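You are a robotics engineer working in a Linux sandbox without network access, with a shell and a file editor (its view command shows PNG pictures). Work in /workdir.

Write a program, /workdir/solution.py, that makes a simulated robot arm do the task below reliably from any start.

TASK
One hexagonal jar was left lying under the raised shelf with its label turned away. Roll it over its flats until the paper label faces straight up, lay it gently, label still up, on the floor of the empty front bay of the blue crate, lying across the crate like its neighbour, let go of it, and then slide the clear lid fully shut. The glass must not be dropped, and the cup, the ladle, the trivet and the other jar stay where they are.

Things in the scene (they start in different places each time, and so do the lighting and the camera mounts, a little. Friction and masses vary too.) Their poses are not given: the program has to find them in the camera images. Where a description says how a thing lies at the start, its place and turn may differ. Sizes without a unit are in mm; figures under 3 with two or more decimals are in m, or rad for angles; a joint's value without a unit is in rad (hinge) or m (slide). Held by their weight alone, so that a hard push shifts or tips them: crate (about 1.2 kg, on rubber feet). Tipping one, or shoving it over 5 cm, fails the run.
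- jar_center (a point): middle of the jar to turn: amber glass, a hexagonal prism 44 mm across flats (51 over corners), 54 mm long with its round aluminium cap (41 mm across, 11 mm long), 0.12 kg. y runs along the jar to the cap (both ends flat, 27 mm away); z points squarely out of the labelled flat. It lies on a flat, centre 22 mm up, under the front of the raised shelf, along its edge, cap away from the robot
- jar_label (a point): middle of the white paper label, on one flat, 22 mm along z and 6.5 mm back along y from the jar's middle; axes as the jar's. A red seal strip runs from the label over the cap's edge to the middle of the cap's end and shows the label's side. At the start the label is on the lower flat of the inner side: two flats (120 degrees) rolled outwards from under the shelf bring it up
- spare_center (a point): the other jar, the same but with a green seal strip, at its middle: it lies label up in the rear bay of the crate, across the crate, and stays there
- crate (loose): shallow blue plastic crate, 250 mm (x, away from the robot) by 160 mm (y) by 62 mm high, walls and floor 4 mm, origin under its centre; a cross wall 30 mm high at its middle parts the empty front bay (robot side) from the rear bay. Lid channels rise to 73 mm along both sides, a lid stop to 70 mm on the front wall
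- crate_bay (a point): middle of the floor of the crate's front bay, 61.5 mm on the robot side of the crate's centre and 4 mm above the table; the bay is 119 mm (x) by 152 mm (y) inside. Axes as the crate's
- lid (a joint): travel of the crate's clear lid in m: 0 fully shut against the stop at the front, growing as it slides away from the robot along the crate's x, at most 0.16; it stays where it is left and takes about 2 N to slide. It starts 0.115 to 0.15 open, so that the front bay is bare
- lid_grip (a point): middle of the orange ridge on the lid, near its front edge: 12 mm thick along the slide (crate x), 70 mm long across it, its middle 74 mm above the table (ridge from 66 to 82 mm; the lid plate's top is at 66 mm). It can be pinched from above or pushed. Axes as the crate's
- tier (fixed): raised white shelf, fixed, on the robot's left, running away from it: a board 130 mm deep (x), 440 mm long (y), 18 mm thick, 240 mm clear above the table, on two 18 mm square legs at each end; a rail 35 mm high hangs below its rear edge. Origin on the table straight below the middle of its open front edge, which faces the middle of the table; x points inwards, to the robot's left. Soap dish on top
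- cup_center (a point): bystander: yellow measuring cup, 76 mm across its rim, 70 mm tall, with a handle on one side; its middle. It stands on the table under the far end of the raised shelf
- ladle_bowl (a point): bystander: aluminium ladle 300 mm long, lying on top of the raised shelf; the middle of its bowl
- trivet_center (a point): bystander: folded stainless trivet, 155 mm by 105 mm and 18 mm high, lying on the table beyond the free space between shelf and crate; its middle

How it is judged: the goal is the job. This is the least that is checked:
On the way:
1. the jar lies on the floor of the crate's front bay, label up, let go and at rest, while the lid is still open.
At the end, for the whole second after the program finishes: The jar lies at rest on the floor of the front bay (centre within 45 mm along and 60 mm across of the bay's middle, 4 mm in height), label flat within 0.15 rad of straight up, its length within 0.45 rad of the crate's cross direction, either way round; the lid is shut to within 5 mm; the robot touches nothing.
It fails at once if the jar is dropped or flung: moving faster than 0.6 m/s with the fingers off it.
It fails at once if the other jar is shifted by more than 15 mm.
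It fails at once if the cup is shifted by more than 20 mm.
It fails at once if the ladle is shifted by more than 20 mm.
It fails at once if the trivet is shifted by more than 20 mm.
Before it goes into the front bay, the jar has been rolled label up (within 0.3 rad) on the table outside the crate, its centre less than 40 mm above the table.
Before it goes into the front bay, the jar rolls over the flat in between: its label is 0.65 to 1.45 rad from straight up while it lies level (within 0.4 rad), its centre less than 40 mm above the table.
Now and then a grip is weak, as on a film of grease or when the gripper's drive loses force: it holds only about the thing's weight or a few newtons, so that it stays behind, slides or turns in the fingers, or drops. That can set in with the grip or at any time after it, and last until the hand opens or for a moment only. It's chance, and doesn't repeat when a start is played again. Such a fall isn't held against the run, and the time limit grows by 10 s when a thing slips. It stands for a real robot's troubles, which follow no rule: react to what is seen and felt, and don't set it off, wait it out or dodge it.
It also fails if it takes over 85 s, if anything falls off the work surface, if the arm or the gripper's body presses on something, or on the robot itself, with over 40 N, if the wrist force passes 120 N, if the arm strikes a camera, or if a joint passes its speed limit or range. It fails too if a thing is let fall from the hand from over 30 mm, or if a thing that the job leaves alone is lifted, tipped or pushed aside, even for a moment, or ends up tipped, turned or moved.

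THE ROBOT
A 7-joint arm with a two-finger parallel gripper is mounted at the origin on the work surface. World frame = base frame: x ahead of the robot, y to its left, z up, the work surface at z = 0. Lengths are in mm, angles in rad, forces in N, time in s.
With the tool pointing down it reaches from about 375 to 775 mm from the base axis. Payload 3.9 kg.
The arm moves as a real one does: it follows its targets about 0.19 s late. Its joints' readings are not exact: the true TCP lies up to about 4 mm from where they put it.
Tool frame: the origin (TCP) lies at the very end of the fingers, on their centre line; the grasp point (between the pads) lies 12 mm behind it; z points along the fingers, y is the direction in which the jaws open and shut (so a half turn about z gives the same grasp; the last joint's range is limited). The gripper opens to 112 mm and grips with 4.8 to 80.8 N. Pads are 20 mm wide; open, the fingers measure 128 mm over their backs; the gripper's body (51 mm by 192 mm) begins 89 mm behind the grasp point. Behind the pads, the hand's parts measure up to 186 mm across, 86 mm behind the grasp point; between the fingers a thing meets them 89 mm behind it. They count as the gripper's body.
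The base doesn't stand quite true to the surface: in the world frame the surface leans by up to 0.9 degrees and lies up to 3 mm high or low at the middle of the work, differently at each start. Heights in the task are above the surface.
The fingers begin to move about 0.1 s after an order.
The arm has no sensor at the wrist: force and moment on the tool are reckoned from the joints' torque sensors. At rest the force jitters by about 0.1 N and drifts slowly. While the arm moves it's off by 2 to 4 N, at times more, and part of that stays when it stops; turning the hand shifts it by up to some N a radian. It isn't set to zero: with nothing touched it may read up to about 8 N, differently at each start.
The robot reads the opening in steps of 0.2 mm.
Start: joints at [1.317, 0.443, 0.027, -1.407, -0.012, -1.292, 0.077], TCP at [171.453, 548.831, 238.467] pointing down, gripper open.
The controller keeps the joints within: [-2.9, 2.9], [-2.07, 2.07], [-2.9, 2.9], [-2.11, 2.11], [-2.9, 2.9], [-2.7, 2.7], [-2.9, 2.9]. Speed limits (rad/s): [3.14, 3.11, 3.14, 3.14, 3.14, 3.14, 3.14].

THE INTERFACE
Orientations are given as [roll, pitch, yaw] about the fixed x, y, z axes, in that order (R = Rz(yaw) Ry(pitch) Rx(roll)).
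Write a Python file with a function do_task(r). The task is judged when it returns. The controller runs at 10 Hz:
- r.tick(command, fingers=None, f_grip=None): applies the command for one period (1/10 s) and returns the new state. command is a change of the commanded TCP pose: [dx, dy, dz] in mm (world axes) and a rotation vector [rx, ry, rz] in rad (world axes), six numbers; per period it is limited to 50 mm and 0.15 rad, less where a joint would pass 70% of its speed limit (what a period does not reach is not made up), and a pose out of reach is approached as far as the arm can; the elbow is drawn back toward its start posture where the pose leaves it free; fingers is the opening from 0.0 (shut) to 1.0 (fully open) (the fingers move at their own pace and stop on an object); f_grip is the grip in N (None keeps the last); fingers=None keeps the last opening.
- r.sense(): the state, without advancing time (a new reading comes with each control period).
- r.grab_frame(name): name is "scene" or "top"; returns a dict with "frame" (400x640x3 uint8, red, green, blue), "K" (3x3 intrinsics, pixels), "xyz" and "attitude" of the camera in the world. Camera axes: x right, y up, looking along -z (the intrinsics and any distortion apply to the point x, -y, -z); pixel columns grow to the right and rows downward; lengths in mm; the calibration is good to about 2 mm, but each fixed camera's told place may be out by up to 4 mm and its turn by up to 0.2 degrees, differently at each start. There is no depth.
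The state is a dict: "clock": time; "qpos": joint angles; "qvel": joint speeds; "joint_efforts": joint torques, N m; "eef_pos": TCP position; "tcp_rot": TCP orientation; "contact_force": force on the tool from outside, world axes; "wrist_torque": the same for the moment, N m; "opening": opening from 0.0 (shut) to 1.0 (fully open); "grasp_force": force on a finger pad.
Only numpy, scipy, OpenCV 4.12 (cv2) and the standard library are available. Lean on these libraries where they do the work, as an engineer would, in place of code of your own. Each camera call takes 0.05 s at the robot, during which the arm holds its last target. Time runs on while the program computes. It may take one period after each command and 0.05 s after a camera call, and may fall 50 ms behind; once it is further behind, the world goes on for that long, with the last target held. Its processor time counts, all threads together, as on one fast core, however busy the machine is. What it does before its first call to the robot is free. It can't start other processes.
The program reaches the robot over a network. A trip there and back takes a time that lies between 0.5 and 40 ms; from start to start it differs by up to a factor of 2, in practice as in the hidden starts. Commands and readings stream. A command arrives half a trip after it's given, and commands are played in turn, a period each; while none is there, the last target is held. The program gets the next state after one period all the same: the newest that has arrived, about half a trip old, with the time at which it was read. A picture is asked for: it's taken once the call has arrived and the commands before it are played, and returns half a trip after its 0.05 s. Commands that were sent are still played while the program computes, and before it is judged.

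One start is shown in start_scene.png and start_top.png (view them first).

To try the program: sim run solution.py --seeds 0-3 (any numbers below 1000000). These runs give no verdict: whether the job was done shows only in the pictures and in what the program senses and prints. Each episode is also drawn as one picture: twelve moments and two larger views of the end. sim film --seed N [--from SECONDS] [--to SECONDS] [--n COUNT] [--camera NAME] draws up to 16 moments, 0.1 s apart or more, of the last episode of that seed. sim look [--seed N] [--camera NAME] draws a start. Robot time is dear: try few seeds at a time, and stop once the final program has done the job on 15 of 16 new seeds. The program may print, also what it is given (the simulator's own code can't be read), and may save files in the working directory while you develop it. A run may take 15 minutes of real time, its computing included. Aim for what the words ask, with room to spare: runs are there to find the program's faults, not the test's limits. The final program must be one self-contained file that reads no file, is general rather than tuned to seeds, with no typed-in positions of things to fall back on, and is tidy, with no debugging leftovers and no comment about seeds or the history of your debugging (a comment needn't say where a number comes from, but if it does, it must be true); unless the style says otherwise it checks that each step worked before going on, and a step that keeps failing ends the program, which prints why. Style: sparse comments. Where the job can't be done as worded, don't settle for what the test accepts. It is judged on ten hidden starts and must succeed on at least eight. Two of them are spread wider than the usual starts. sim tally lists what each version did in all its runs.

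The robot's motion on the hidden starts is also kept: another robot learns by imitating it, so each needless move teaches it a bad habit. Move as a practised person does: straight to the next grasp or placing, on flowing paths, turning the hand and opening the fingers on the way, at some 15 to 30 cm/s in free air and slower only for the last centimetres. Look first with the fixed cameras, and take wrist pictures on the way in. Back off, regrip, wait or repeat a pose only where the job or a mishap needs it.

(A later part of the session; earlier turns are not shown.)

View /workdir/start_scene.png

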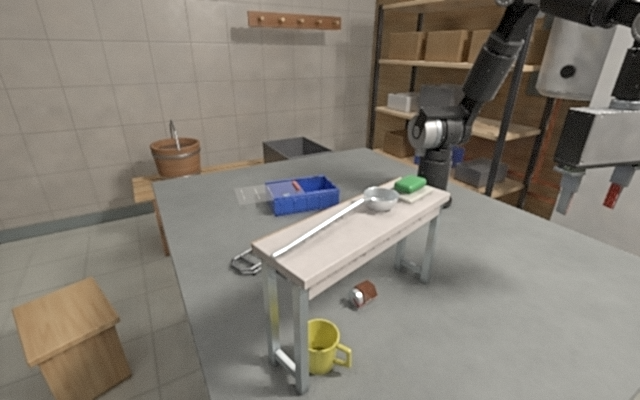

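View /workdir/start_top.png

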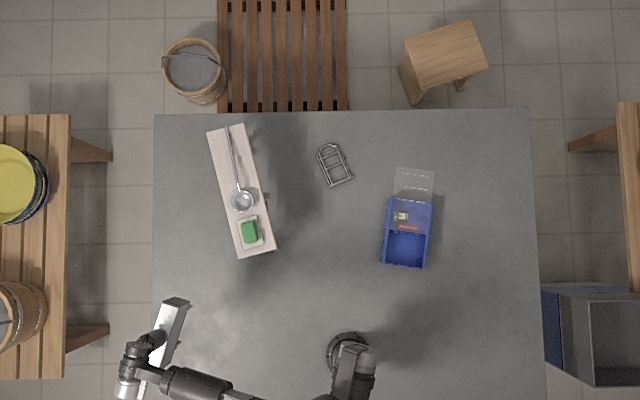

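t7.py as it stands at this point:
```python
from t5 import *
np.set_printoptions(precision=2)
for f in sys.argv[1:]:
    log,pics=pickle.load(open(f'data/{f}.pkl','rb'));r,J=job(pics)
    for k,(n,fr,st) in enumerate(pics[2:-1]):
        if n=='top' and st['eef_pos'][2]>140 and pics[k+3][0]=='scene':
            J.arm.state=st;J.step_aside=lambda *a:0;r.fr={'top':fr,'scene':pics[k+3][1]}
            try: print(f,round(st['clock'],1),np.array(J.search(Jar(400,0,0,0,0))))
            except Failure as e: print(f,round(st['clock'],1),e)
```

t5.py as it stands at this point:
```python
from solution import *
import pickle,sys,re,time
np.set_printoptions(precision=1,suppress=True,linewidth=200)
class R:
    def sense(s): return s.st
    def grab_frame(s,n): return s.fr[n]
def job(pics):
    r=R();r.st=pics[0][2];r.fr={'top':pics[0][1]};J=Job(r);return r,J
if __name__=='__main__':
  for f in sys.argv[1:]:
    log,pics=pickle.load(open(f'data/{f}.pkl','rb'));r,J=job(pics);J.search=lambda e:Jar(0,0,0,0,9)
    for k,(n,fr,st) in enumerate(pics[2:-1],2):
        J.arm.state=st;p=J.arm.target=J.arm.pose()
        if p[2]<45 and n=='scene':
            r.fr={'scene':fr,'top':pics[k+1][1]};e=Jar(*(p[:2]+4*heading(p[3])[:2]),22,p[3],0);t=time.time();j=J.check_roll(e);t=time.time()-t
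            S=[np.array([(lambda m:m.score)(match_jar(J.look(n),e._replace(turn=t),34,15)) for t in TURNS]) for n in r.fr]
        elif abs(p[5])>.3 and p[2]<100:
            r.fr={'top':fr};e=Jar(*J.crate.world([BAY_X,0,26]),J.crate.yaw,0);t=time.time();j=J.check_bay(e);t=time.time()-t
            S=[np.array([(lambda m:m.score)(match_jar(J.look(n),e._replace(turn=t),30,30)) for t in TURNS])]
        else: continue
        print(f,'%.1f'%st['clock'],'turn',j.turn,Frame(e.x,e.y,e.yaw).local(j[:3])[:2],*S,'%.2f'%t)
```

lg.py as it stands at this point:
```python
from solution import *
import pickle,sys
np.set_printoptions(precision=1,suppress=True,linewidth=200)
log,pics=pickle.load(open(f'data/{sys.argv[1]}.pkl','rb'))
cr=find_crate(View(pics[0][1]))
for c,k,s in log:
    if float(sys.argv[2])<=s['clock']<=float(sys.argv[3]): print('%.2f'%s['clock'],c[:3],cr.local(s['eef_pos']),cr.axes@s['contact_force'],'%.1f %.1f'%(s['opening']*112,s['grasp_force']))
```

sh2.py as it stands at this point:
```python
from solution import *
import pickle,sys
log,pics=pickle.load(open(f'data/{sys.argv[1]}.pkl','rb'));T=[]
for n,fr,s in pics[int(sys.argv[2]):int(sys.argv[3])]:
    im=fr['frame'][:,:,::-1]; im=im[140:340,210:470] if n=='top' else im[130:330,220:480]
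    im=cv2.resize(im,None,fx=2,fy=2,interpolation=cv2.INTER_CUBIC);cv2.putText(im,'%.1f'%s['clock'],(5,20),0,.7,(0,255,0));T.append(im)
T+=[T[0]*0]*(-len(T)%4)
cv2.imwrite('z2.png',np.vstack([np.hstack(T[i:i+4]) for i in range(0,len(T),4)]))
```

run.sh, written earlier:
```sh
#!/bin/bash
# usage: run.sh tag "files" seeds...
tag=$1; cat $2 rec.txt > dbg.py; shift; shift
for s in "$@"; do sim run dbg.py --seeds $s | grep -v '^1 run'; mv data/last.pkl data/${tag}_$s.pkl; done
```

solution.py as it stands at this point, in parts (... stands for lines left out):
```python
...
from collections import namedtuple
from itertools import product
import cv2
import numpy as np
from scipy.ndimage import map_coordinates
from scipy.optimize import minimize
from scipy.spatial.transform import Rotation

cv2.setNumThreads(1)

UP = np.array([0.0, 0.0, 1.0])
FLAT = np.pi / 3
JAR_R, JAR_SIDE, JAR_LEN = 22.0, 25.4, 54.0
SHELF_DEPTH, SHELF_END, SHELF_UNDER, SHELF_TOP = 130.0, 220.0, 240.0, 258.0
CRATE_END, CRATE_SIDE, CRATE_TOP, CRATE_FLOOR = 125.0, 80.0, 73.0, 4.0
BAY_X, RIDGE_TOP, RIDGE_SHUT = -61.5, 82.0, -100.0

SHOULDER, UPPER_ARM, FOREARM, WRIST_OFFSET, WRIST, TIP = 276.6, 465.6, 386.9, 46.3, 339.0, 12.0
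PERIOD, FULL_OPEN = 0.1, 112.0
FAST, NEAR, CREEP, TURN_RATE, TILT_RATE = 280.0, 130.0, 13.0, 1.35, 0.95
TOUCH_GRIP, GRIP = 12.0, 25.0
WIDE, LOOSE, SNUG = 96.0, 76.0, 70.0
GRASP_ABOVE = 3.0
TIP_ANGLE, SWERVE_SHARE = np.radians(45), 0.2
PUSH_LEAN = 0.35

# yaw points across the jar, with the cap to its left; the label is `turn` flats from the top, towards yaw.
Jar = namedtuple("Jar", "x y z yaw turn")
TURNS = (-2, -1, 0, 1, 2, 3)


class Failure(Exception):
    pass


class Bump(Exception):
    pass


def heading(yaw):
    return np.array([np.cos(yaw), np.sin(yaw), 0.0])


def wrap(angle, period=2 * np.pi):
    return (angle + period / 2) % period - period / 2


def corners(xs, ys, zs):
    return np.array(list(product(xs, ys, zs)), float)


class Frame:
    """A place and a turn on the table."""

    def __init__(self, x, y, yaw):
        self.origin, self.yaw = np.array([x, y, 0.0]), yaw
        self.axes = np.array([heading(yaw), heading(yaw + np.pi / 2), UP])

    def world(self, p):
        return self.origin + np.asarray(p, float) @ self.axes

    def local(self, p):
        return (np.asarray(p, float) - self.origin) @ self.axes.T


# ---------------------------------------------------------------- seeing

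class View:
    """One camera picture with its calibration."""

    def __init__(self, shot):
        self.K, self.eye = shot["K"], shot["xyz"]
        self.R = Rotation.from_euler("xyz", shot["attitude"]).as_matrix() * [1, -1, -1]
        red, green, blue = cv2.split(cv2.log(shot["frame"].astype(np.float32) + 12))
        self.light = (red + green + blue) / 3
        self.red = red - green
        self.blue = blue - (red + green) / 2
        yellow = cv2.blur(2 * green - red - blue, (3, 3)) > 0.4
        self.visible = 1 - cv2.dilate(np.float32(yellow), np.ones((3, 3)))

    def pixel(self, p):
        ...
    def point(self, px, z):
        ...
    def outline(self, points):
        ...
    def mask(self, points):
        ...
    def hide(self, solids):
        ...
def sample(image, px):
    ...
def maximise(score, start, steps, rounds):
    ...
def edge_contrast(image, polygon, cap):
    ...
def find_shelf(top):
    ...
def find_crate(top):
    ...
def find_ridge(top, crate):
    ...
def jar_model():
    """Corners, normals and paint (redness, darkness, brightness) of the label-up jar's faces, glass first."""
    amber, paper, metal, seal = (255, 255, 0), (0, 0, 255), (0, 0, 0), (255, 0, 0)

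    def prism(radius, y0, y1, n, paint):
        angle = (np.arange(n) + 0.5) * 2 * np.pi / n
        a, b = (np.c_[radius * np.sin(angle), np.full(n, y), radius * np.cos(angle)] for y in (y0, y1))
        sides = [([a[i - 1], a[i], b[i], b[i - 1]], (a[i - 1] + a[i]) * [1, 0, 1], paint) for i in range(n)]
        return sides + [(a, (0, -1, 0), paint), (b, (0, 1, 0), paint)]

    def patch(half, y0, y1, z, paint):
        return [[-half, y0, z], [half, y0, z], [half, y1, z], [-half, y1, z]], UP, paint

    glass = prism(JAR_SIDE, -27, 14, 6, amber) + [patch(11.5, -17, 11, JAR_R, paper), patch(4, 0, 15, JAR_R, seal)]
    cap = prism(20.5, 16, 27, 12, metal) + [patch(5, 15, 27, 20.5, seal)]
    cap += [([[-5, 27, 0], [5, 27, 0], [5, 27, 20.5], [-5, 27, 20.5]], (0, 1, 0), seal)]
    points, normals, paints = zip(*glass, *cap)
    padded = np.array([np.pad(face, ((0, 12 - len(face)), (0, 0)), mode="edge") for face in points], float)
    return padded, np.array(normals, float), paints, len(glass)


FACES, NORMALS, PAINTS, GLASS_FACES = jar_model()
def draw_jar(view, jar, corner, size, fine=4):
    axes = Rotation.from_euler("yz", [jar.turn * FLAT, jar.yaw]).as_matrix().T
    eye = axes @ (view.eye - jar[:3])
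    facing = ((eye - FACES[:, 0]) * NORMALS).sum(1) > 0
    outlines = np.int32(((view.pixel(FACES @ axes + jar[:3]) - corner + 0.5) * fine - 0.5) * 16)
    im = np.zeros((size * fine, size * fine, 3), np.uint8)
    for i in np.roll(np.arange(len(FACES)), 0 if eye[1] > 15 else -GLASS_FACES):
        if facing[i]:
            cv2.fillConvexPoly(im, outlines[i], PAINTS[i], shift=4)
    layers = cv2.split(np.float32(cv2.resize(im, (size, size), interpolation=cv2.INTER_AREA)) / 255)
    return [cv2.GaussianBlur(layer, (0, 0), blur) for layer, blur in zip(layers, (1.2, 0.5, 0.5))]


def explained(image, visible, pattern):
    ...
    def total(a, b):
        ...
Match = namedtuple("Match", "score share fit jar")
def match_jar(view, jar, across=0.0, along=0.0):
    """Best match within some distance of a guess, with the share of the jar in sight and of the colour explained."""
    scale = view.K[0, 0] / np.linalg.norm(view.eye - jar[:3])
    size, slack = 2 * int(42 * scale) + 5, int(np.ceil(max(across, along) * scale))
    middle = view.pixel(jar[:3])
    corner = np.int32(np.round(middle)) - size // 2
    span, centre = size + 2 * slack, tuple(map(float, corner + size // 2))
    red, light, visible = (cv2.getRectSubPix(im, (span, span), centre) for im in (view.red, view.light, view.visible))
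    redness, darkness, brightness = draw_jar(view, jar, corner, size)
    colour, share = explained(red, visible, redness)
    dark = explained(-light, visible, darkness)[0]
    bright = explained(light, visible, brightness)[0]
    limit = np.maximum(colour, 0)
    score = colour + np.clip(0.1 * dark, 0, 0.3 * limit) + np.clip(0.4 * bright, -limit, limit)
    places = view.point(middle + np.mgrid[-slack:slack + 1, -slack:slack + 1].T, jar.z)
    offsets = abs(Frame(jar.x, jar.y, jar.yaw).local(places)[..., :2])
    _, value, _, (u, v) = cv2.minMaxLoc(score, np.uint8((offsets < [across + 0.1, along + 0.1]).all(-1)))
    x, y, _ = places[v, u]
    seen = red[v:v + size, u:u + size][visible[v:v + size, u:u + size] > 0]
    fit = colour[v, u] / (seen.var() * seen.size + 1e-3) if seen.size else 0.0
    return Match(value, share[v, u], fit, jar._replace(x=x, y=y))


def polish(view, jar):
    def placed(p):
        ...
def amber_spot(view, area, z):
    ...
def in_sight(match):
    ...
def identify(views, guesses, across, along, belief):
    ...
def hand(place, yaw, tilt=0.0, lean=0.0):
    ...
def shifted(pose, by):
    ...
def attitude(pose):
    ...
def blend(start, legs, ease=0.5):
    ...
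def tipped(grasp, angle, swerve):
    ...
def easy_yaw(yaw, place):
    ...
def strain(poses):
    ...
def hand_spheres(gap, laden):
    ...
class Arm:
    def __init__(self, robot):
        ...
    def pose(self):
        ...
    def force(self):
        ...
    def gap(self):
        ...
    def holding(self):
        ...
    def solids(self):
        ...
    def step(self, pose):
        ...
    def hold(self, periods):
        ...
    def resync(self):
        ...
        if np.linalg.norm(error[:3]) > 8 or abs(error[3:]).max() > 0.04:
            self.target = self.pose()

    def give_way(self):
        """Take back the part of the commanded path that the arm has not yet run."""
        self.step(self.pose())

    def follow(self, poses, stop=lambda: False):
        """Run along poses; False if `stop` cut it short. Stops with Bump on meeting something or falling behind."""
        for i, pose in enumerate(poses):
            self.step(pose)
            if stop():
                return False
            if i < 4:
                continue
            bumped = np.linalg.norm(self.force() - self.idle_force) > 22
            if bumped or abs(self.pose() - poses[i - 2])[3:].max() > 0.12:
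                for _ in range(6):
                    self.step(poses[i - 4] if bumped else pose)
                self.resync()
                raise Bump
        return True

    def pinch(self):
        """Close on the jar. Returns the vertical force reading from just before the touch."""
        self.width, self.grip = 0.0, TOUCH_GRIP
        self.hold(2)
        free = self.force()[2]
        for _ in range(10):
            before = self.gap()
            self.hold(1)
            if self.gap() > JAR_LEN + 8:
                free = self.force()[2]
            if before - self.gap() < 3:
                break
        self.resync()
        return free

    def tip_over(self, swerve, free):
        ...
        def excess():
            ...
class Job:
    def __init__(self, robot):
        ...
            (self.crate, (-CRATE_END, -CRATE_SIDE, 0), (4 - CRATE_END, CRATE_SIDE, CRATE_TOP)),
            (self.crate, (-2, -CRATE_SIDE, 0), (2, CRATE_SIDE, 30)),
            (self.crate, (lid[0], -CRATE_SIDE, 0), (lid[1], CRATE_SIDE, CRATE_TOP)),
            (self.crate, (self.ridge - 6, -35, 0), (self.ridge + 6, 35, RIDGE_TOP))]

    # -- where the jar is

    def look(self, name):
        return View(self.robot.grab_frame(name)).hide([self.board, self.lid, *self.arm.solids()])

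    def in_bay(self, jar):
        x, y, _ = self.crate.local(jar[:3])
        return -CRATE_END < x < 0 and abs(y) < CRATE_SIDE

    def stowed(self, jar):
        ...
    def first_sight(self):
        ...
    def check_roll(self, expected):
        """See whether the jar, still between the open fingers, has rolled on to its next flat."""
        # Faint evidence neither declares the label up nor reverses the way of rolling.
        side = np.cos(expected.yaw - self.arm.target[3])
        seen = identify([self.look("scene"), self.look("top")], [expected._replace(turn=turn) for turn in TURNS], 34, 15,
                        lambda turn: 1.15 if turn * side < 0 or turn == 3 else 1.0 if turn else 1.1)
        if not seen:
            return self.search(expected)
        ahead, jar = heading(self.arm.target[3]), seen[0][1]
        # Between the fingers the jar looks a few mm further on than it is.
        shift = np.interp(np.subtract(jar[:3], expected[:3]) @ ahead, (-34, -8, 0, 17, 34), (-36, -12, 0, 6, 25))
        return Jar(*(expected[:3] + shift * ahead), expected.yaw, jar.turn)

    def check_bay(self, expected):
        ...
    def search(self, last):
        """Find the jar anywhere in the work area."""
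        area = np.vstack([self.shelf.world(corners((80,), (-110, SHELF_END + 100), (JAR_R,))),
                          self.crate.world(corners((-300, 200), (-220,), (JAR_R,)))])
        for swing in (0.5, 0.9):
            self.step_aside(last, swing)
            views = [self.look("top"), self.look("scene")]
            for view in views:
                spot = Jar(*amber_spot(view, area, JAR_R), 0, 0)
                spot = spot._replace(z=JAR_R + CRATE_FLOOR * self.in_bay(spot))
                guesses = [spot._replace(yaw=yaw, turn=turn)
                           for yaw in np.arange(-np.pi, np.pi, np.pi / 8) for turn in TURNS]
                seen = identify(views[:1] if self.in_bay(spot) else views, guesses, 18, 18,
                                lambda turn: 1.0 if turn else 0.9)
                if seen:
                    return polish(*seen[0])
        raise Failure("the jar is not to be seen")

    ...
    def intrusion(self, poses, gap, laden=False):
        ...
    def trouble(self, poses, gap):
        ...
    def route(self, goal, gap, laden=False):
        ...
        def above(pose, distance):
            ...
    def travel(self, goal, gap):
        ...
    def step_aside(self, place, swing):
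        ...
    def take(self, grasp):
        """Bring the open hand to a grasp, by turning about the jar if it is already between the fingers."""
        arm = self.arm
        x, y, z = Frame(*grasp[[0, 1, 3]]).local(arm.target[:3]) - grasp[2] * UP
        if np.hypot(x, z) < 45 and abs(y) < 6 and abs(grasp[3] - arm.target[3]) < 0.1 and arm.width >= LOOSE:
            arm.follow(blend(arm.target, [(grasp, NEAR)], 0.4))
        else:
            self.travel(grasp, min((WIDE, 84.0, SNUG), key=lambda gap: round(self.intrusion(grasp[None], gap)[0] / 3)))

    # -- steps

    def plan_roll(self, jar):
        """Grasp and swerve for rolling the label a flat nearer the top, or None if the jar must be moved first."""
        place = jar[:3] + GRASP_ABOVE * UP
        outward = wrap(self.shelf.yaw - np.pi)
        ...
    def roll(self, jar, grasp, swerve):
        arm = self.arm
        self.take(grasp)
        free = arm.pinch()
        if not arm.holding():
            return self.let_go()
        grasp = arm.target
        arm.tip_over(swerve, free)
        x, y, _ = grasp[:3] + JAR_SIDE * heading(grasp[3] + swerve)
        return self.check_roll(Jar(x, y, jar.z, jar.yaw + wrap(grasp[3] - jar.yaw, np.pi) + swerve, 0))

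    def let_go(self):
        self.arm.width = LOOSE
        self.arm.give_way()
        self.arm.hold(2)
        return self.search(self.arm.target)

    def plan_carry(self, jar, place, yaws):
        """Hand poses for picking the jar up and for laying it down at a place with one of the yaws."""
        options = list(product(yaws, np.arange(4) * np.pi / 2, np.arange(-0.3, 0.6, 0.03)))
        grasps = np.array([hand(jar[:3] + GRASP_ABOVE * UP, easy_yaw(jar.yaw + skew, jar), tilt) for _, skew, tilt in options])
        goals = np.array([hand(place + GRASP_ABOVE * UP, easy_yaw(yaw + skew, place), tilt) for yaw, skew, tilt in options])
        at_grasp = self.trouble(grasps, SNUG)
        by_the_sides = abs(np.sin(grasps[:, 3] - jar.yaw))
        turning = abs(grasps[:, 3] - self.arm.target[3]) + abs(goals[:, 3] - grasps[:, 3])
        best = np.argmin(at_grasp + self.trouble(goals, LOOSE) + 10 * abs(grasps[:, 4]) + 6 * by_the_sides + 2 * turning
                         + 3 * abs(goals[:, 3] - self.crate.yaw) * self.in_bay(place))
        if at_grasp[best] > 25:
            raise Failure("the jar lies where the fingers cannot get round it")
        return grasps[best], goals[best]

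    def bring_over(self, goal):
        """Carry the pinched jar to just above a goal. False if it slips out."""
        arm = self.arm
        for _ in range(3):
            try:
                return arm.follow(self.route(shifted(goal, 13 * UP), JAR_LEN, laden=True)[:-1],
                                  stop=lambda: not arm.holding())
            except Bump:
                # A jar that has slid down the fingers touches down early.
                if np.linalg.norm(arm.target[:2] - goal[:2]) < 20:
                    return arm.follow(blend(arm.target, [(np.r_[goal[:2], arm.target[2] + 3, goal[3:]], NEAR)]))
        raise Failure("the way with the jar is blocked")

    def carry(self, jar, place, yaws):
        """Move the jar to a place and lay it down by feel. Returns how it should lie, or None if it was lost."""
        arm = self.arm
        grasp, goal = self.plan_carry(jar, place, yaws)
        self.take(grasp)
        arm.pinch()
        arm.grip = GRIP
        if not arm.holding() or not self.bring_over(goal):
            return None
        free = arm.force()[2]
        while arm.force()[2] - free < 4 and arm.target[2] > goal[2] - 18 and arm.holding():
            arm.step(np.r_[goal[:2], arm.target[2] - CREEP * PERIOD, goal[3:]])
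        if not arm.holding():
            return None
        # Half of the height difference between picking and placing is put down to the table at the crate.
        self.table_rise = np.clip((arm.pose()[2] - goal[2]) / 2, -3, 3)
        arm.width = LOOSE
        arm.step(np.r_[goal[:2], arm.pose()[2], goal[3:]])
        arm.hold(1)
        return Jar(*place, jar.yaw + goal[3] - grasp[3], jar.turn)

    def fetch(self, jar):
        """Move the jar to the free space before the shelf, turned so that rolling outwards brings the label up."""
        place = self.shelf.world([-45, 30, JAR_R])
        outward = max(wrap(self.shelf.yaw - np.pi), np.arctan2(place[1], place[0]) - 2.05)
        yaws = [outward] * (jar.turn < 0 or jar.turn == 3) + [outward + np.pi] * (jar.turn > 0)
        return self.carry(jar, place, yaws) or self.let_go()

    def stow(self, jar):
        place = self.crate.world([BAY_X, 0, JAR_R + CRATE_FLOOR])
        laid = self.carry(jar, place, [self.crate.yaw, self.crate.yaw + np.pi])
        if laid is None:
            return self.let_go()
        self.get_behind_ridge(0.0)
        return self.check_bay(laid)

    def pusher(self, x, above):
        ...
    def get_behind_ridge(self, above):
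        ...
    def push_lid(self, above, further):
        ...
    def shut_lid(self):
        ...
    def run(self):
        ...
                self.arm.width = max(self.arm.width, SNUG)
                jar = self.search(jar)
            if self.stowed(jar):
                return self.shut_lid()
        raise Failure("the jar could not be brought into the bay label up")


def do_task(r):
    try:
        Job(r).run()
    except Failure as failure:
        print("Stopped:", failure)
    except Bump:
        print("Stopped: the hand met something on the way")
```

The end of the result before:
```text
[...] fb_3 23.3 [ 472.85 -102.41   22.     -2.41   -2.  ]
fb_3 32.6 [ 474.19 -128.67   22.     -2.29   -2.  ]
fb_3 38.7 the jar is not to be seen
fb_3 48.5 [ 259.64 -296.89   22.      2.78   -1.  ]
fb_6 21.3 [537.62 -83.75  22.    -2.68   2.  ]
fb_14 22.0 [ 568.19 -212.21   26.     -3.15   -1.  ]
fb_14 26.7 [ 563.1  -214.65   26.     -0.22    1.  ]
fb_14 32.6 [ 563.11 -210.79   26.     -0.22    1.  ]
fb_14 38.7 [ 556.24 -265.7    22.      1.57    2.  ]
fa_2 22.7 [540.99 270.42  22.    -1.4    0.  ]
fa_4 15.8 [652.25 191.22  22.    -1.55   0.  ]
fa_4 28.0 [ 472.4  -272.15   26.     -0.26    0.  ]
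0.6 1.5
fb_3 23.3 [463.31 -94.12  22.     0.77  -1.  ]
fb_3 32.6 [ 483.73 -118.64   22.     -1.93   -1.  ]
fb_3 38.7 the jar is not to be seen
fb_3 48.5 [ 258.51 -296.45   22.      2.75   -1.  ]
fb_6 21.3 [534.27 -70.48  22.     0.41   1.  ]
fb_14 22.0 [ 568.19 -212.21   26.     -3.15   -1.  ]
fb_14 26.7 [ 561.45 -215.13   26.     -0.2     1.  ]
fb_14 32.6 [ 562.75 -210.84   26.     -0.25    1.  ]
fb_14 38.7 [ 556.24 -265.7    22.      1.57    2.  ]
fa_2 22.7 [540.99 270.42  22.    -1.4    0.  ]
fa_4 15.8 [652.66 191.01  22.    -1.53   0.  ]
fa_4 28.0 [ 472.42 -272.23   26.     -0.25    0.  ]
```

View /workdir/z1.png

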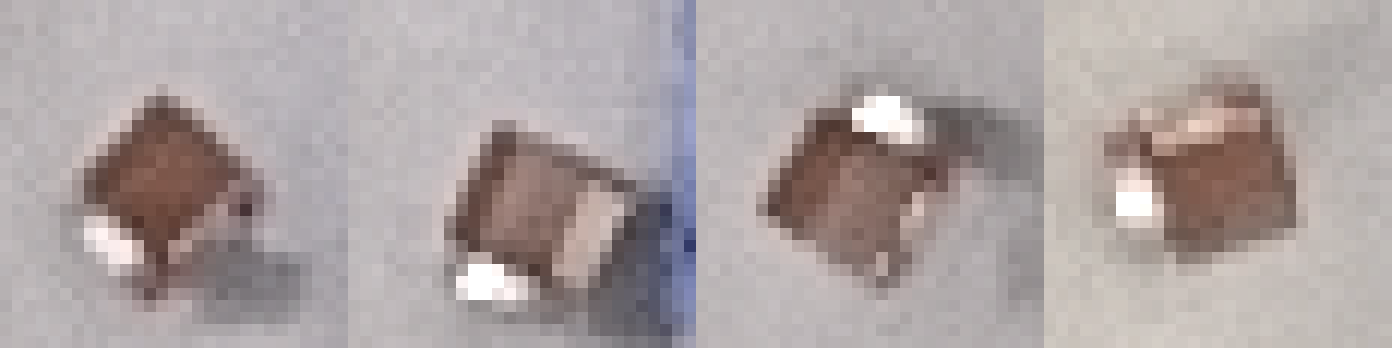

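```bash
cd /workdir; python3 - <<'E'
exec(open('ed.py').read())
sub("(255, 255, 0), (0, 0, 255), (0, 0, 0), (255, 0, 0)","(255, 255, 0, 0), (0, 0, 255, 0), (0, 0, 0, 255), (255, 0, 0, 0)")
sub("(redness, darkness, brightness) of","(redness, glass, paper, metal) of")
sub("size * fine, 3)","size * fine, 4)");sub("(1.2, 0.5, 0.5)","(1.2, 0.5, 0.5, 0.8)")
rep("    redness, darkness, brightness =","    places =","""    redness, glass, paper, metal = draw_jar(view, jar, corner, size)
    colour, share = explained(red, visible, redness)
    dark = explained(-light, visible, glass)[0]
    white = explained(light, visible, paper)[0]
    glint = explained(np.maximum(light - np.median(light) - 0.2, 0), visible, metal)[0]
    limit = np.maximum(colour, 0)
    score = colour + np.clip(DW * dark, 0, DL * limit) + np.clip(0.4 * white, -limit, limit) + np.clip(GW * glint, 0, limit)
""")
sub("UP = np.array","import os;DW,DL,GW=map(float,os.environ['W'].split())\nUP = np.array")
save()
E
for w in "0.1 0.3 2" "0.3 0.8 2" "0.6 1.5 2" "0.6 1.5 5"; do echo $w; W="$w" python3 t7.py c_7 c_13 fb_3 fb_6 fb_14 fa_2 fa_4;  done;  W="0.6 1.5 2" python3 t5.py a_1 b_13 b_8 b_10 c_7 c_11 c_12 d_13 d_7 d_5 d_9 d_15 fa_4 fa_2 fb_6| grep -v ' 1[6-9]\.[0-9] turn 0'
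```

```text
0.1 0.3 2
c_7 9.3 [370.39 176.11  22.    -1.42  -1.  ]
c_13 10.9 [478.54 286.19  22.    -1.71  -1.  ]
fb_3 23.3 [ 472.85 -102.41   22.     -2.41   -2.  ]
fb_3 32.6 [ 474.2  -128.65   22.     -2.29   -2.  ]
fb_3 38.7 the jar is not to be seen
fb_3 48.5 [ 260.01 -297.05   22.      2.79   -1.  ]
fb_6 21.3 [537.62 -83.75  22.    -2.68   2.  ]
fb_14 22.0 [ 568.19 -212.21   26.     -3.15   -1.  ]
fb_14 26.7 [ 563.08 -214.65   26.     -0.22    1.  ]
fb_14 32.6 [ 563.31 -210.84   26.     -0.22    1.  ]
fb_14 38.7 [ 563.76 -261.89   22.     -0.     -1.  ]
fa_2 22.7 [541.11 270.78  22.    -1.4    0.  ]
fa_4 15.8 [651.38 191.06  22.    -1.56   0.  ]
fa_4 28.0 [ 472.51 -271.6    26.     -0.29    0.  ]
0.3 0.8 2
c_7 9.3 [370.46 176.07  22.    -1.41  -1.  ]
c_13 10.9 [478.66 286.66  22.    -1.72  -1.  ]
fb_3 23.3 [ 472.85 -102.41   22.     -2.41   -2.  ]
fb_3 32.6 [ 472.34 -140.07   22.     -2.27   -2.  ]
fb_3 38.7 the jar is not to be seen
fb_3 48.5 [ 259.63 -296.94   22.      2.78   -1.  ]
fb_6 21.3 [527.88 -81.51  22.     2.    -2.  ]
fb_14 22.0 [ 568.19 -212.21   26.     -3.15   -1.  ]
fb_14 26.7 [ 562.95 -214.56   26.     -0.24    1.  ]
fb_14 32.6 [ 563.15 -210.79   26.     -0.22    1.  ]
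fb_14 38.7 [ 556.24 -265.7    22.      1.57    2.  ]
fa_2 22.7 [540.99 270.42  22.    -1.4    0.  ]
fa_4 15.8 [651.51 190.28  22.    -1.58   0.  ]
fa_4 28.0 [ 472.36 -272.08   26.     -0.26    0.  ]
0.6 1.5 2
c_7 9.3 [370.5  176.31  22.    -1.41  -1.  ]
c_13 10.9 [478.76 286.48  22.    -1.73  -1.  ]
fb_3 23.3 [463.16 -93.77  22.     0.77  -1.  ]
fb_3 32.6 [ 470.38 -113.14   22.      0.78    1.  ]
fb_3 38.7 the jar is not to be seen
fb_3 48.5 [ 258.51 -296.45   22.      2.75   -1.  ]
fb_6 21.3 [534.37 -70.29  22.     0.42   1.  ]
fb_14 22.0 [ 568.19 -212.21   26.     -3.15   -1.  ]
fb_14 26.7 [ 561.48 -215.23   26.     -0.2     1.  ]
fb_14 32.6 [ 562.75 -210.75   26.     -0.25    1.  ]
fb_14 38.7 [ 556.24 -265.7    22.      1.57    2.  ]
fa_2 22.7 [540.99 270.42  22.    -1.4    0.  ]
fa_4 15.8 [651.64 190.55  22.    -1.54   0.  ]
fa_4 28.0 [ 472.42 -272.23   26.     -0.25    0.  ]
0.6 1.5 5
c_7 9.3 [370.5  176.31  22.    -1.41  -1.  ]
c_13 10.9 [478.45 286.51  22.    -1.74  -1.  ]
fb_3 23.3 [463.12 -93.95  22.     0.77  -1.  ]
fb_3 32.6 [ 471.15 -111.61   22.      0.74    1.  ]
fb_3 38.7 the jar is not to be seen
fb_3 48.5 [ 259.17 -293.31   22.     -1.99    1.  ]
fb_6 21.3 [534.38 -70.63  22.     0.42   1.  ]
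fb_14 22.0 [ 567.28 -203.24   26.     -1.78   -1.  ]
fb_14 26.7 [ 561.34 -214.69   26.     -0.22    1.  ]
fb_14 32.6 [ 560.45 -210.77   26.     -1.86   -1.  ]
fb_14 38.7 [ 554.59 -269.49   22.      1.91    2.  ]
fa_2 22.7 [545.5  271.99  22.    -1.59   0.  ]
fa_4 15.8 [651.26 190.09  22.    -1.58   0.  ]
fa_4 28.0 [ 472.37 -272.15   26.     -0.25    0.  ]
a_1 6.9 turn -1 [ 1.3 -0. ] [ 5.7 14.9  5.2  7.4  7.4  7.4] [8.5 8.6 5.2 6.3 8.5 8.5] 0.10
a_1 10.7 turn 0 [2.6 0. ] [6.5 3.7 7.1 7.1 7.1 7.1] [ 3.8  4.  13.1  0.9  3.8  3.8] 0.09
b_13 6.7 turn -1 [ 0.4 -0. ] [ 8.4 30.3  4.7  6.9  6.9  6.9] [4.4 5.7 2.9 4.1 4.4 4.4] 0.09
b_13 10.2 turn 0 [2.5 0. ] [ 9.9  5.6 15.   9.1  9.   9. ] [3.1 3.1 3.3 1.3 3.1 3.1] 0.09
b_8 6.5 turn -1 [0.5 0. ] [ 2.6 10.3  1.7  2.6  2.6  2.6] [6.9 6.9 6.3 6.8 6.9 6.9] 0.09
b_8 10.1 turn 0 [2.7 0. ] [3.5 1.4 6.4 3.  3.  3. ] [2.6 2.1 6.5 1.6 2.6 2.6] 0.09
b_10 6.8 turn -1 [ 1.5 -0. ] [2.6 7.  1.3 1.9 1.9 1.9] [2.6 2.6 1.9 2.7 2.6 2.6] 0.09
b_10 10.4 turn 0 [ 5.9 -0. ] [4.3 2.1 7.5 4.8 4.5 4.5] [1.7 1.1 2.9 0.7 1.7 1.7] 0.09
c_7 6.4 turn -1 [-0.3  0. ] [3.5 6.1 3.2 3.8 3.8 3.8] [6.5 6.5 5.6 6.5 6.5 6.5] 0.08
c_11 7.0 turn -1 [ 2.1 -0. ] [ 9.1 18.2  4.6  9.3  9.1  9. ] [ 9.4 14.1  3.7  8.7  9.4  9.4] 0.12
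c_11 10.5 turn 0 [ 3.9 -0. ] [5.2 4.  5.4 5.2 5.  5. ] [ 7.6  7.3 12.5  3.8  7.6  7.6] 0.09
c_12 6.8 turn -1 [ 2. -0.] [ 6.6 22.4  2.9  5.1  5.1  5.1] [7.8 7.8 6.3 7.5 7.8 7.8] 0.09
c_12 10.4 turn 0 [3.1 0. ] [12.5  4.  20.7 11.4 11.4 11.4] [3.8 3.2 8.4 1.5 3.8 3.8] 0.09
d_13 7.3 turn -1 [ 0. -0.] [ 8.2 21.4  6.7  8.4  8.3  8.3] [2.9 3.8 1.7 2.5 2.9 2.9] 0.09
d_13 10.8 turn 0 [ 3.4 -0. ] [12.5 10.6 18.3 10.8 10.8 10.8] [3.3 3.4 3.6 1.2 3.3 3.3] 0.09
d_7 6.7 turn -1 [-0. -0.] [2.8 4.5 1.9 2.9 2.8 2.7] [4.5 4.5 3.9 4.7 4.5 4.5] 0.09
d_7 10.4 turn 0 [ 1.4 -0. ] [4.3 5.2 3.7 4.3 4.2 4.2] [1.4 2.  6.7 0.9 1.4 1.4] 0.09
d_5 7.6 turn -1 [4.6 0. ] [ 6.7 22.8  3.5  5.1  5.1  5.1] [6.  9.3 3.  5.6 6.  6. ] 0.09
d_5 11.2 turn 0 [9.4 0. ] [ 7.1  2.5 12.9  5.7  5.7  5.7] [3.9 4.  7.4 1.3 3.9 3.9] 0.08
d_9 7.3 turn -1 [1.5 0. ] [ 5.2 21.6  2.7  3.7  3.7  3.7] [7.7 7.7 5.9 7.6 7.7 7.7] 0.08
d_9 10.8 turn 0 [ 1.9 -0. ] [ 8.8  2.2 15.9  8.3  8.2  8.2] [1.7 2.2 6.9 1.3 1.7 1.7] 0.08
d_15 7.2 turn -1 [ 0.5 -0. ] [ 7.2 25.7  3.3  6.4  6.3  6.3] [1.8 1.8 1.1 1.6 1.8 1.8] 0.08
d_15 10.7 turn 0 [1. 0.] [ 9.9  3.8 14.   8.7  8.7  8.7] [0.5 1.  1.7 0.3 0.5 0.5] 0.08
fa_4 6.7 turn -1 [ 2. -0.] [ 5.4 17.6  2.3  3.7  3.6  3.6] [9.8 9.8 7.1 8.7 9.8 9.8] 0.09
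fa_4 10.2 turn 0 [ 5.5 -0. ] [ 4.7  2.5 10.8  4.4  4.1  4.1] [4.4 3.9 7.2 2.6 4.4 4.4] 0.08
fa_4 25.4 turn 0 [-15.9   2.2] [13.3 14.8 29.7 12.4 13.5 13.4] 0.07
fa_2 6.6 turn -2 [-26.3   0. ] [27.5  8.8 20.8 26.1 26.  26.4] [2.4 2.4 2.5 2.9 2.4 2.4] 0.09
fa_2 10.0 turn -1 [ 1.9 -0. ] [ 7.7 26.1  7.2  8.4  8.4  8.4] [11.8 12.2  7.7 10.6 11.8 11.8] 0.09
fa_2 13.6 turn -1 [-25.9   0. ] [ 5.9 21.6  4.4  6.1  6.1  6. ] [11.6 12.   6.  11.2 11.6 11.6] 0.08
fa_2 33.4 turn 0 [-3.8  0.5] [14.7 12.9 26.3 13.1 14.8 14.8] 0.06
fb_6 6.6 turn -1 [ 2.5 -0. ] [3.2 7.4 2.8 3.2 3.2 3.2] [3.  2.9 1.8 2.7 3.  3. ] 0.08
fb_6 10.2 turn 0 [2.9 0. ] [5.1 3.9 8.3 4.9 4.7 4.7] [2.7 2.2 5.5 0.9 2.7 2.7] 0.08
fb_6 31.2 turn -1 [1.4 0. ] [0. 0. 0. 0. 0. 0.] [3.1 3.1 1.5 2.1 3.1 3.1] 0.08
fb_6 34.6 turn -1 [4.1 0. ] [0. 0. 0. 0. 0. 0.] [2.9 2.9 2.1 1.7 2.9 2.9] 0.08
fb_6 38.1 turn -2 [-15.2  -0. ] [0. 0. 0. 0. 0. 0.] [4.2 3.8 3.3 3.  4.2 4.2] 0.08
fb_6 41.5 turn -1 [2.7 0. ] [0. 0. 0. 0. 0. 0.] [3.9 4.  2.4 2.2 3.9 3.9] 0.08
fb_6 48.9 turn -1 [ 4.1 -0. ] [0. 0. 0. 0. 0. 0.] [3.1 3.7 1.5 1.5 3.1 3.1] 0.08
fb_6 52.4 turn 0 [13.2  0. ] [0. 0. 0. 0. 0. 0.] [1.9 2.  3.5 0.9 1.9 1.9] 0.08
```

```bash
cd /workdir; cp keep.py solution.py; python3 - <<'E'
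exec(open('ed.py').read())
sub("class Bump(Exception):\n    pass\n",'''class Bump(Exception):
    """The hand met something or fell behind its path."""


class Slip(Exception):
    """The jar is not between the fingers."""


class Crosswise(Exception):
    """The fingers closed on the jar's sides where its ends were expected."""
''')
sub("class Failure(Exception):\n    pass\n",'class Failure(Exception):\n    """The job cannot go on."""\n')
sub("        self.visible = 1 - cv2.dilate","        self.shape_weight = shape_weight\n        self.visible = 1 - cv2.dilate")
sub("def __init__(self, shot):","def __init__(self, shot, shape_weight=0.1):")
sub('"""One camera picture with its calibration."""','"""One camera picture with its calibration. shape_weight: how much the jar\'s dark shape counts beside its colour."""')
sub("np.clip(0.1 * dark, 0, 0.3 * limit)","view.shape_weight * np.clip(dark, 0, 3 * limit)")
sub("""    def look(self, name):
        return View(self.robot.grab_frame(name))""","""    def look(self, name, shape_weight=0.1):
        return View(self.robot.grab_frame(name), shape_weight)""")
sub('views = [self.look("top"), self.look("scene")]','views = [self.look("top", 0.6), self.look("scene")]')
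sub("def follow(self, poses, stop=lambda: False):","def follow(self, poses, laden=False):")
sub('''"""Run along poses; False if `stop` cut it short. Stops with Bump on meeting something or falling behind."""
''','')
sub("""            if stop():
                return False
""","""            if laden and not self.holding():
                raise Slip
""")
sub("""                raise Bump
        return True
""","""                raise Bump
""")
sub("                for i, pose in enumerate","        for i, pose in enumerate")
rep("    def take(","        arm = self.arm\n        x, y, z",'''    def take(self, jar, grasp):
        """Pinch the jar, just turning about it if it is already between the fingers. Returns the idle force."""
''')
sub("""gap)[0] / 3)))
""","""gap)[0] / 3)))
        free = arm.pinch()
        if not arm.holding():
            raise Slip
        if arm.gap() < JAR_LEN - 1.8 and abs(np.cos(grasp[3] - jar.yaw)) > 0.7:
            raise Crosswise
        return free
""")
rep("        self.take(grasp)\n        free = arm.pinch()","        grasp = arm.target","        free = self.take(jar, grasp)\n")
rep("    def let_go(","    def plan_carry","")
rep("    def bring_over(","        # Half of the height",'''    def bring_over(self, goal):
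        """Carry the pinched jar to just above a goal."""
        arm = self.arm
        for _ in range(3):
            try:
                return arm.follow(self.route(shifted(goal, 13 * UP), JAR_LEN, laden=True)[:-1], laden=True)
            except Bump:
                # A jar that has slid down the fingers touches down early.
                if np.linalg.norm(arm.target[:2] - goal[:2]) < 12:
                    return arm.follow(blend(arm.target, [(np.r_[goal[:2], arm.target[2], goal[3:]], NEAR)]))
        raise Failure("the way with the jar is blocked")

    def carry(self, jar, place, yaws):
        """Move the jar to a place and lay it down by feel. Returns how it should then lie."""
        arm = self.arm
        grasp, goal = self.plan_carry(jar, place, yaws)
        self.take(jar, grasp)
        arm.grip = GRIP
        self.bring_over(goal)
        free = arm.force()[2]
        while arm.force()[2] - free < 4 and arm.target[2] > goal[2] - 18:
            arm.follow([np.r_[goal[:2], arm.target[2] - CREEP * PERIOD, goal[3:]]], laden=True)
''')
sub("self.carry(jar, place, yaws) or self.let_go()","self.carry(jar, place, yaws)")
sub("""        if laid is None:
            return self.let_go()
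""","")
sub("self.shelf.world([-45, 30, JAR_R])","self.shelf.world([-15, 30, JAR_R])")
rep("    def run(","def do_task",'''    def advance(self, jar):
        """Take the next step for the jar as it lies and return how it lies afterwards."""
        try:
            if jar.turn == 0:
                return self.stow(jar)
            plan = self.plan_roll(jar)
            return self.roll(jar, *plan) if plan else self.fetch(jar)
        except Crosswise:
            self.arm.let_go()
            return jar._replace(yaw=jar.yaw + np.pi / 2)
        except (Slip, Bump):
            self.arm.let_go()
            return self.search(self.arm.target)

    def run(self):
        jar = self.first_sight()
        while not self.stowed(jar):
            if self.arm.state["clock"] > 75:
                raise Failure("the jar could not be brought into the bay label up in time")
            jar = self.advance(jar)
        self.shut_lid()


''')
sub("    def pinch(self):",'''    def let_go(self):
        self.width = max(self.width, SNUG)
        self.give_way()
        self.hold(2)

    def pinch(self):''')
sub("return self.search(expected)\n        ahead","return self.search(expected)\n        ahead")
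save()
s=open('fB.txt').read().replace("s.take(g); s.arm.tip_over(0,s.arm.pinch())","s.arm.tip_over(0,s.take(laid,g))").replace("return s.let_go()","raise Slip")
open('fB.txt','w').write(s)
E
python3 fake.py $(seq 0 15) | grep -e '  T' -e Stop | cut -c1-150
(cat fB.txt; echo "PLACE,YAW,ROLL=[-70,135,22],0.15,(0.0,)") > fB1.txt
(cat fB.txt; echo "PLACE,YAW,ROLL=[-78,10,26],-0.3,(-0.15,)") > fB2.txt
F='grep -v -e route -e printed -e first_s -e tip'
./run.sh fb "solution.py trace.txt fB1.txt" 6 | $F; ./run.sh fb "solution.py trace.txt fB2.txt" 14 | $F
```

```text
  T 23.6 qmin [-0.62  0.27 -0.39 -1.77 -0.09 -1.66 -0.81] qmax [ 1.32  1.01  0.37 -1.25  1.08 -0.67  1.62] v 1.59
  T 23.2 qmin [-0.79  0.44 -0.25 -1.53 -0.16 -1.72 -1.02] qmax [ 1.32  1.12  0.3  -0.68  0.97 -0.94  1.54] v 1.37
  T 22.8 qmin [-0.69  0.44 -0.3  -1.68 -0.13 -1.65 -0.89] qmax [ 1.32  1.06  0.33 -1.18  1.04 -0.75  1.59] v 1.09
  T 23.4 qmin [-0.68  0.38 -0.33 -1.64 -0.1  -1.62 -0.72] qmax [ 1.32  1.04  0.41 -1.12  1.05 -0.65  1.84] v 1.26
  T 22.9 qmin [-0.7   0.42 -0.26 -1.57 -0.08 -1.7  -0.69] qmax [ 1.32  1.1   0.34 -0.89  1.05 -0.9   1.7 ] v 1.14
  T 23.7 qmin [-0.63  0.25 -0.39 -1.81 -0.05 -1.57 -0.65] qmax [ 1.32  0.99  0.48 -1.24  1.04 -0.51  2.04] v 1.4
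  T 22.6 qmin [-0.54  0.38 -0.32 -1.68 -0.08 -1.64 -0.69] qmax [ 1.32  1.04  0.32 -1.21  1.05 -0.72  1.56] v 1.16
  T 22.7 qmin [-0.85  0.17 -0.44 -2.07 -0.1  -1.58 -0.81] qmax [ 1.32  1.03  0.2  -1.24  0.75 -0.68  1.22] v 0.91
  T 23.7 qmin [-0.74  0.06 -0.41 -2.06 -0.12 -1.58 -0.77] qmax [ 1.32  0.99  0.3  -1.03  0.99 -0.47  1.81] v 1.13
  T 23.6 qmin [-0.74  0.24 -0.42 -1.81 -0.18 -1.58 -1.02] qmax [ 1.32  1.01  0.36 -1.24  1.14 -0.64  1.62] v 1.42
  T 23.2 qmin [-0.61  0.15 -0.48 -1.96 -0.15 -1.56 -0.91] qmax [ 1.32  0.95  0.28 -1.34  1.13 -0.65  1.56] v 1.42
  T 23.4 qmin [-0.72  0.13 -0.37 -2.   -0.09 -1.59 -0.85] qmax [ 1.32  0.96  0.34 -1.27  1.08 -0.49  1.79] v 1.39
  T 22.7 qmin [-0.6   0.28 -0.4  -1.95 -0.15 -1.58 -0.84] qmax [ 1.32  0.96  0.27 -0.96  1.13 -0.66  1.6 ] v 1.42
  T 23.7 qmin [-0.63  0.16 -0.39 -1.88 -0.12 -1.54 -0.75] qmax [ 1.32  1.06  0.61 -0.73  1.03 -0.44  2.34] v 1.49
  T 22.7 qmin [-0.47  0.33 -0.35 -1.72 -0.09 -1.62 -0.59] qmax [ 1.32  1.03  0.32 -1.01  1.05 -0.7   1.51] v 1.14
  T 23.5 qmin [-0.78  0.16 -0.4  -1.94 -0.2  -1.58 -1.04] qmax [ 1.32  1.03  0.35 -1.21  1.06 -0.47  1.87] v 1.27
seed 6: ran (41.57 s, 1.67 s of it while the program computed)
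  peaks (forces smoothed over 0.04 s; joint_speed as a share of its limit): {'wrist_N': 60.95, 'joint_speed': 0.46}
      0.0 plan_roll  -> ([489.88 345.66  25.    -1.47   0.41   0.  ],0.15) cpu 0.008 
      6.6 check_roll (Jar(496,321,22,yaw -1.32,turn 0)) -> Jar(497,319,22,yaw -1.32,turn -1) cpu 0.070 
      6.6 plan_roll  -> ([496.67 318.59  25.    -1.32   0.29   0.  ],0.00) cpu 0.008 
     10.2 check_roll (Jar(503,294,22,yaw -1.32,turn 0)) -> Jar(504,291,22,yaw -1.32,turn 0) cpu 0.079 
     16.5 carry  -> Jar(494,-45,22,yaw 0.15,turn 0) cpu 0.315 
    INJECTED Jar(494,-45,22,yaw 0.15,turn 0)
     22.1 search  -> Jar(535,-54,22,yaw -2.84,turn -1) cpu 0.824 
     22.1 plan_roll  -> None cpu 0.000 
     27.9 search  -> Jar(508,-70,22,yaw 2.81,turn 0) cpu 0.808 
     34.1 carry  -> Jar(503,-180,26,yaw 3.14,turn 0) cpu 0.164 
     36.5 check_bay (Jar(503,-180,26,yaw 3.14,turn 0)) -> Jar(503,-176,26,yaw 3.14,turn 0) cpu 0.056 
     40.2 shut_lid  -> None cpu 0.055 ridge 18.2
seed 6 drawn, picture: /workdir/pics/film_40_6.png
seed 14: ran (48.84 s, 0.63 s of it while the program computed)
  peaks (forces smoothed over 0.04 s; joint_speed as a share of its limit): {'wrist_N': 42.5, 'joint_speed': 0.48}
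      0.0 plan_roll  -> ([489.86 328.19  25.    -1.53   0.41   0.  ],0.15) cpu 0.008 
      7.1 check_roll (Jar(495,303,22,yaw -1.38,turn 0)) -> Jar(495,302,22,yaw -1.38,turn -1) cpu 0.088 
      7.1 plan_roll  -> ([494.85 301.74  25.    -1.38   0.32   0.  ],0.00) cpu 0.008 
     10.6 check_roll (Jar(500,277,22,yaw -1.38,turn 0)) -> Jar(500,274,22,yaw -1.38,turn 0) cpu 0.083 
     16.5 carry  -> Jar(542,-153,26,yaw -0.33,turn 0) cpu 0.088 
    INJECTED Jar(542,-153,26,yaw -0.33,turn 0)
     22.3 search  -> Jar(574,-170,26,yaw -3.33,turn -1) cpu 0.470 
     22.3 plan_roll  -> None cpu 0.000 
     30.0 carry  -> Jar(481,271,22,yaw -1.54,turn -1) cpu 0.119 
     30.0 plan_roll  -> ([480.7  271.06  25.    -1.54   0.2    0.  ],0.00) cpu 0.011 
     36.7 check_roll (Jar(482,246,22,yaw -1.54,turn 0)) -> Jar(482,244,22,yaw -1.54,turn 0) cpu 0.091 
     42.4 carry  -> Jar(558,-163,26,yaw -0.03,turn 0) cpu 0.102 
     44.0 check_bay (Jar(558,-163,26,yaw -0.03,turn 0)) -> Jar(562,-152,26,yaw -0.03,turn 0) cpu 0.059 
     47.5 shut_lid  -> None cpu 0.042 ridge 22.5
seed 14 drawn, picture: /workdir/pics/film_41_14.png
```

```bash
cd /workdir; python3 lg.py fb_6 24 26.4 | cut -c1-110; python3 sh2.py fb_6 6 12; python3 lg.py fb_6 17.5 20 | cut -c1-110 | awk 'NR%2'
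```

View /workdir/z2.png

```text
24.02 [ 6.6 20.7 -9.1] [-56.8  54.5 132.2] [3.1 0.4 2.7] 70.1 0.0
24.12 [  4.2  13.1 -15.8] [-48.7  79.  127.3] [1.4 0.2 0.5] 70.1 0.0
24.22 [  2.1   5.5 -20.4] [-41.1  99.1 121.2] [0.8 1.1 1.3] 70.1 0.0
24.32 [  1.1   1.  -20.4] [-36.1 113.  107.9] [3.6 1.7 0. ] 70.1 0.0
24.42 [  1.4   0.4 -16.6] [-33.5 120.6  89.8] [ 0.4 -1.4  1.9] 70.1 0.0
24.52 [  1.7   0.5 -13.1] [-31.9 124.4  70.9] [2.  0.2 0.3] 70.1 0.0
24.62 [  1.5   0.5 -10.1] [-30.5 126.4  54.1] [2.  0.6 0.9] 70.1 0.0
24.72 [ 0.9  0.3 -6.4] [-27.4 128.6  42.2] [-11.7   7.4  96.4] 70.1 47.3
24.82 [-5.3 -1.7 44.7] [-25.9 129.8  32.4] [ 0.2 -2.1  1.6] 70.1 0.0
24.92 [-0.2 -0.1  1.6] [-30.6 130.1  32.1] [ 1.4  0.4 -0.3] 70.1 0.0
25.02 [0. 0. 0.] [-34.9 128.7  45.4] [-0.2 -0.4  1.6] 70.1 0.0
25.12 [0. 0. 0.] [-33.8 127.2  56.3] [1.8 0.2 2.6] 70.1 0.0
25.22 [0. 0. 0.] [-33.7 126.2  60.4] [1.  0.9 2.4] 70.1 0.0
25.32 [0. 0. 0.] [-33.9 125.7  61.4] [0.6 1.4 2.6] 70.1 0.0
25.42 [-0.4  1.1 -1.1] [-33.9 125.4  61.9] [1.3 1.6 2.7] 70.1 0.0
25.52 [0. 0. 0.] [-33.9 125.5  62.1] [1.3 1.5 2.1] 70.1 0.0
25.62 [0. 0. 0.] [-34.  125.9  62.1] [1.9 1.8 2. ] 70.1 0.0
25.72 [-0.1 -0.   0.8] [-34.1 126.1  62.1] [1.9 1.8 1.9] 70.1 0.0
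25.82 [-0.8 -0.3  5.8] [-34.2 126.1  62.2] [1.7 1.7 1.6] 70.1 0.0
25.92 [-2.1 -1.7 13.2] [-34.2 125.9  63.9] [1.6 0.9 0.5] 70.1 0.0
26.02 [-3.9 -6.3 18.5] [-35.6 125.4  70.1] [ 0.8  0.1 -0.5] 70.1 0.0
26.12 [ -5.6 -13.   19.6] [-37.6 124.1  82.5] [ 1.8  0.8 -0.2] 70.1 0.0
26.22 [ -6.6 -19.1  16.9] [-40.5 120.   99.2] [2.  1.9 2. ] 70.1 0.0
26.32 [ -7.1 -22.4  14.8] [-44.9 108.7 117.3] [0.6 0.2 1.1] 70.1 0.0
17.59 [0. 0. 0.] [-70.  135.2  14. ] [ 1.2  0.5 -1.9] 54.0 12.0
17.79 [0.3 0.  0.3] [-70.4 135.3  14.3] [ 1.1  0.4 -2.1] 54.0 12.0
17.99 [1.1 0.2 0.6] [-69.3 136.3  17.4] [ 0.2 -0.1 -1.7] 53.8 25.0
18.19 [1.5 0.2 0.5] [-67.6 134.   18.8] [1.3 0.8 0.1] 53.8 25.0
18.39 [1.7 0.3 0. ] [-64.1 134.7  19.2] [ 0.5 -0.5 -1. ] 53.8 25.0
18.59 [ 1.4  0.2 -0.3] [-60.4 136.7  19.2] [-0.2 -1.1 -2.3] 53.8 25.0
18.79 [0.4 0.1 0.2] [-57.8 137.4  19.8] [ 1.9 -2.8  9.8] 53.8 25.0
18.99 [0. 0. 0.] [-56.4 139.3  18.2] [-2.3  6.8  5.5] 59.0 4.7
19.19 [0. 0. 0.] [-56.7 140.6  19.7] [-0.9  8.   5. ] 75.3 4.4
19.39 [0. 0. 0.] [-56.7 140.6  19.9] [-0.6  8.1  4.1] 76.0 4.3
19.59 [0.5 0.1 0.6] [-56.7 140.6  19.8] [-0.3  8.   3.9] 76.0 4.3
19.79 [ 8.5  1.3 10.2] [-56.5 140.8  20.5] [-2.   3.6 -2.9] 76.0 1.5
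19.99 [11.1 -2.4 19. ] [-42.7 143.   38.4] [-2.1  0.6 -1.7] 76.0 0.0
```

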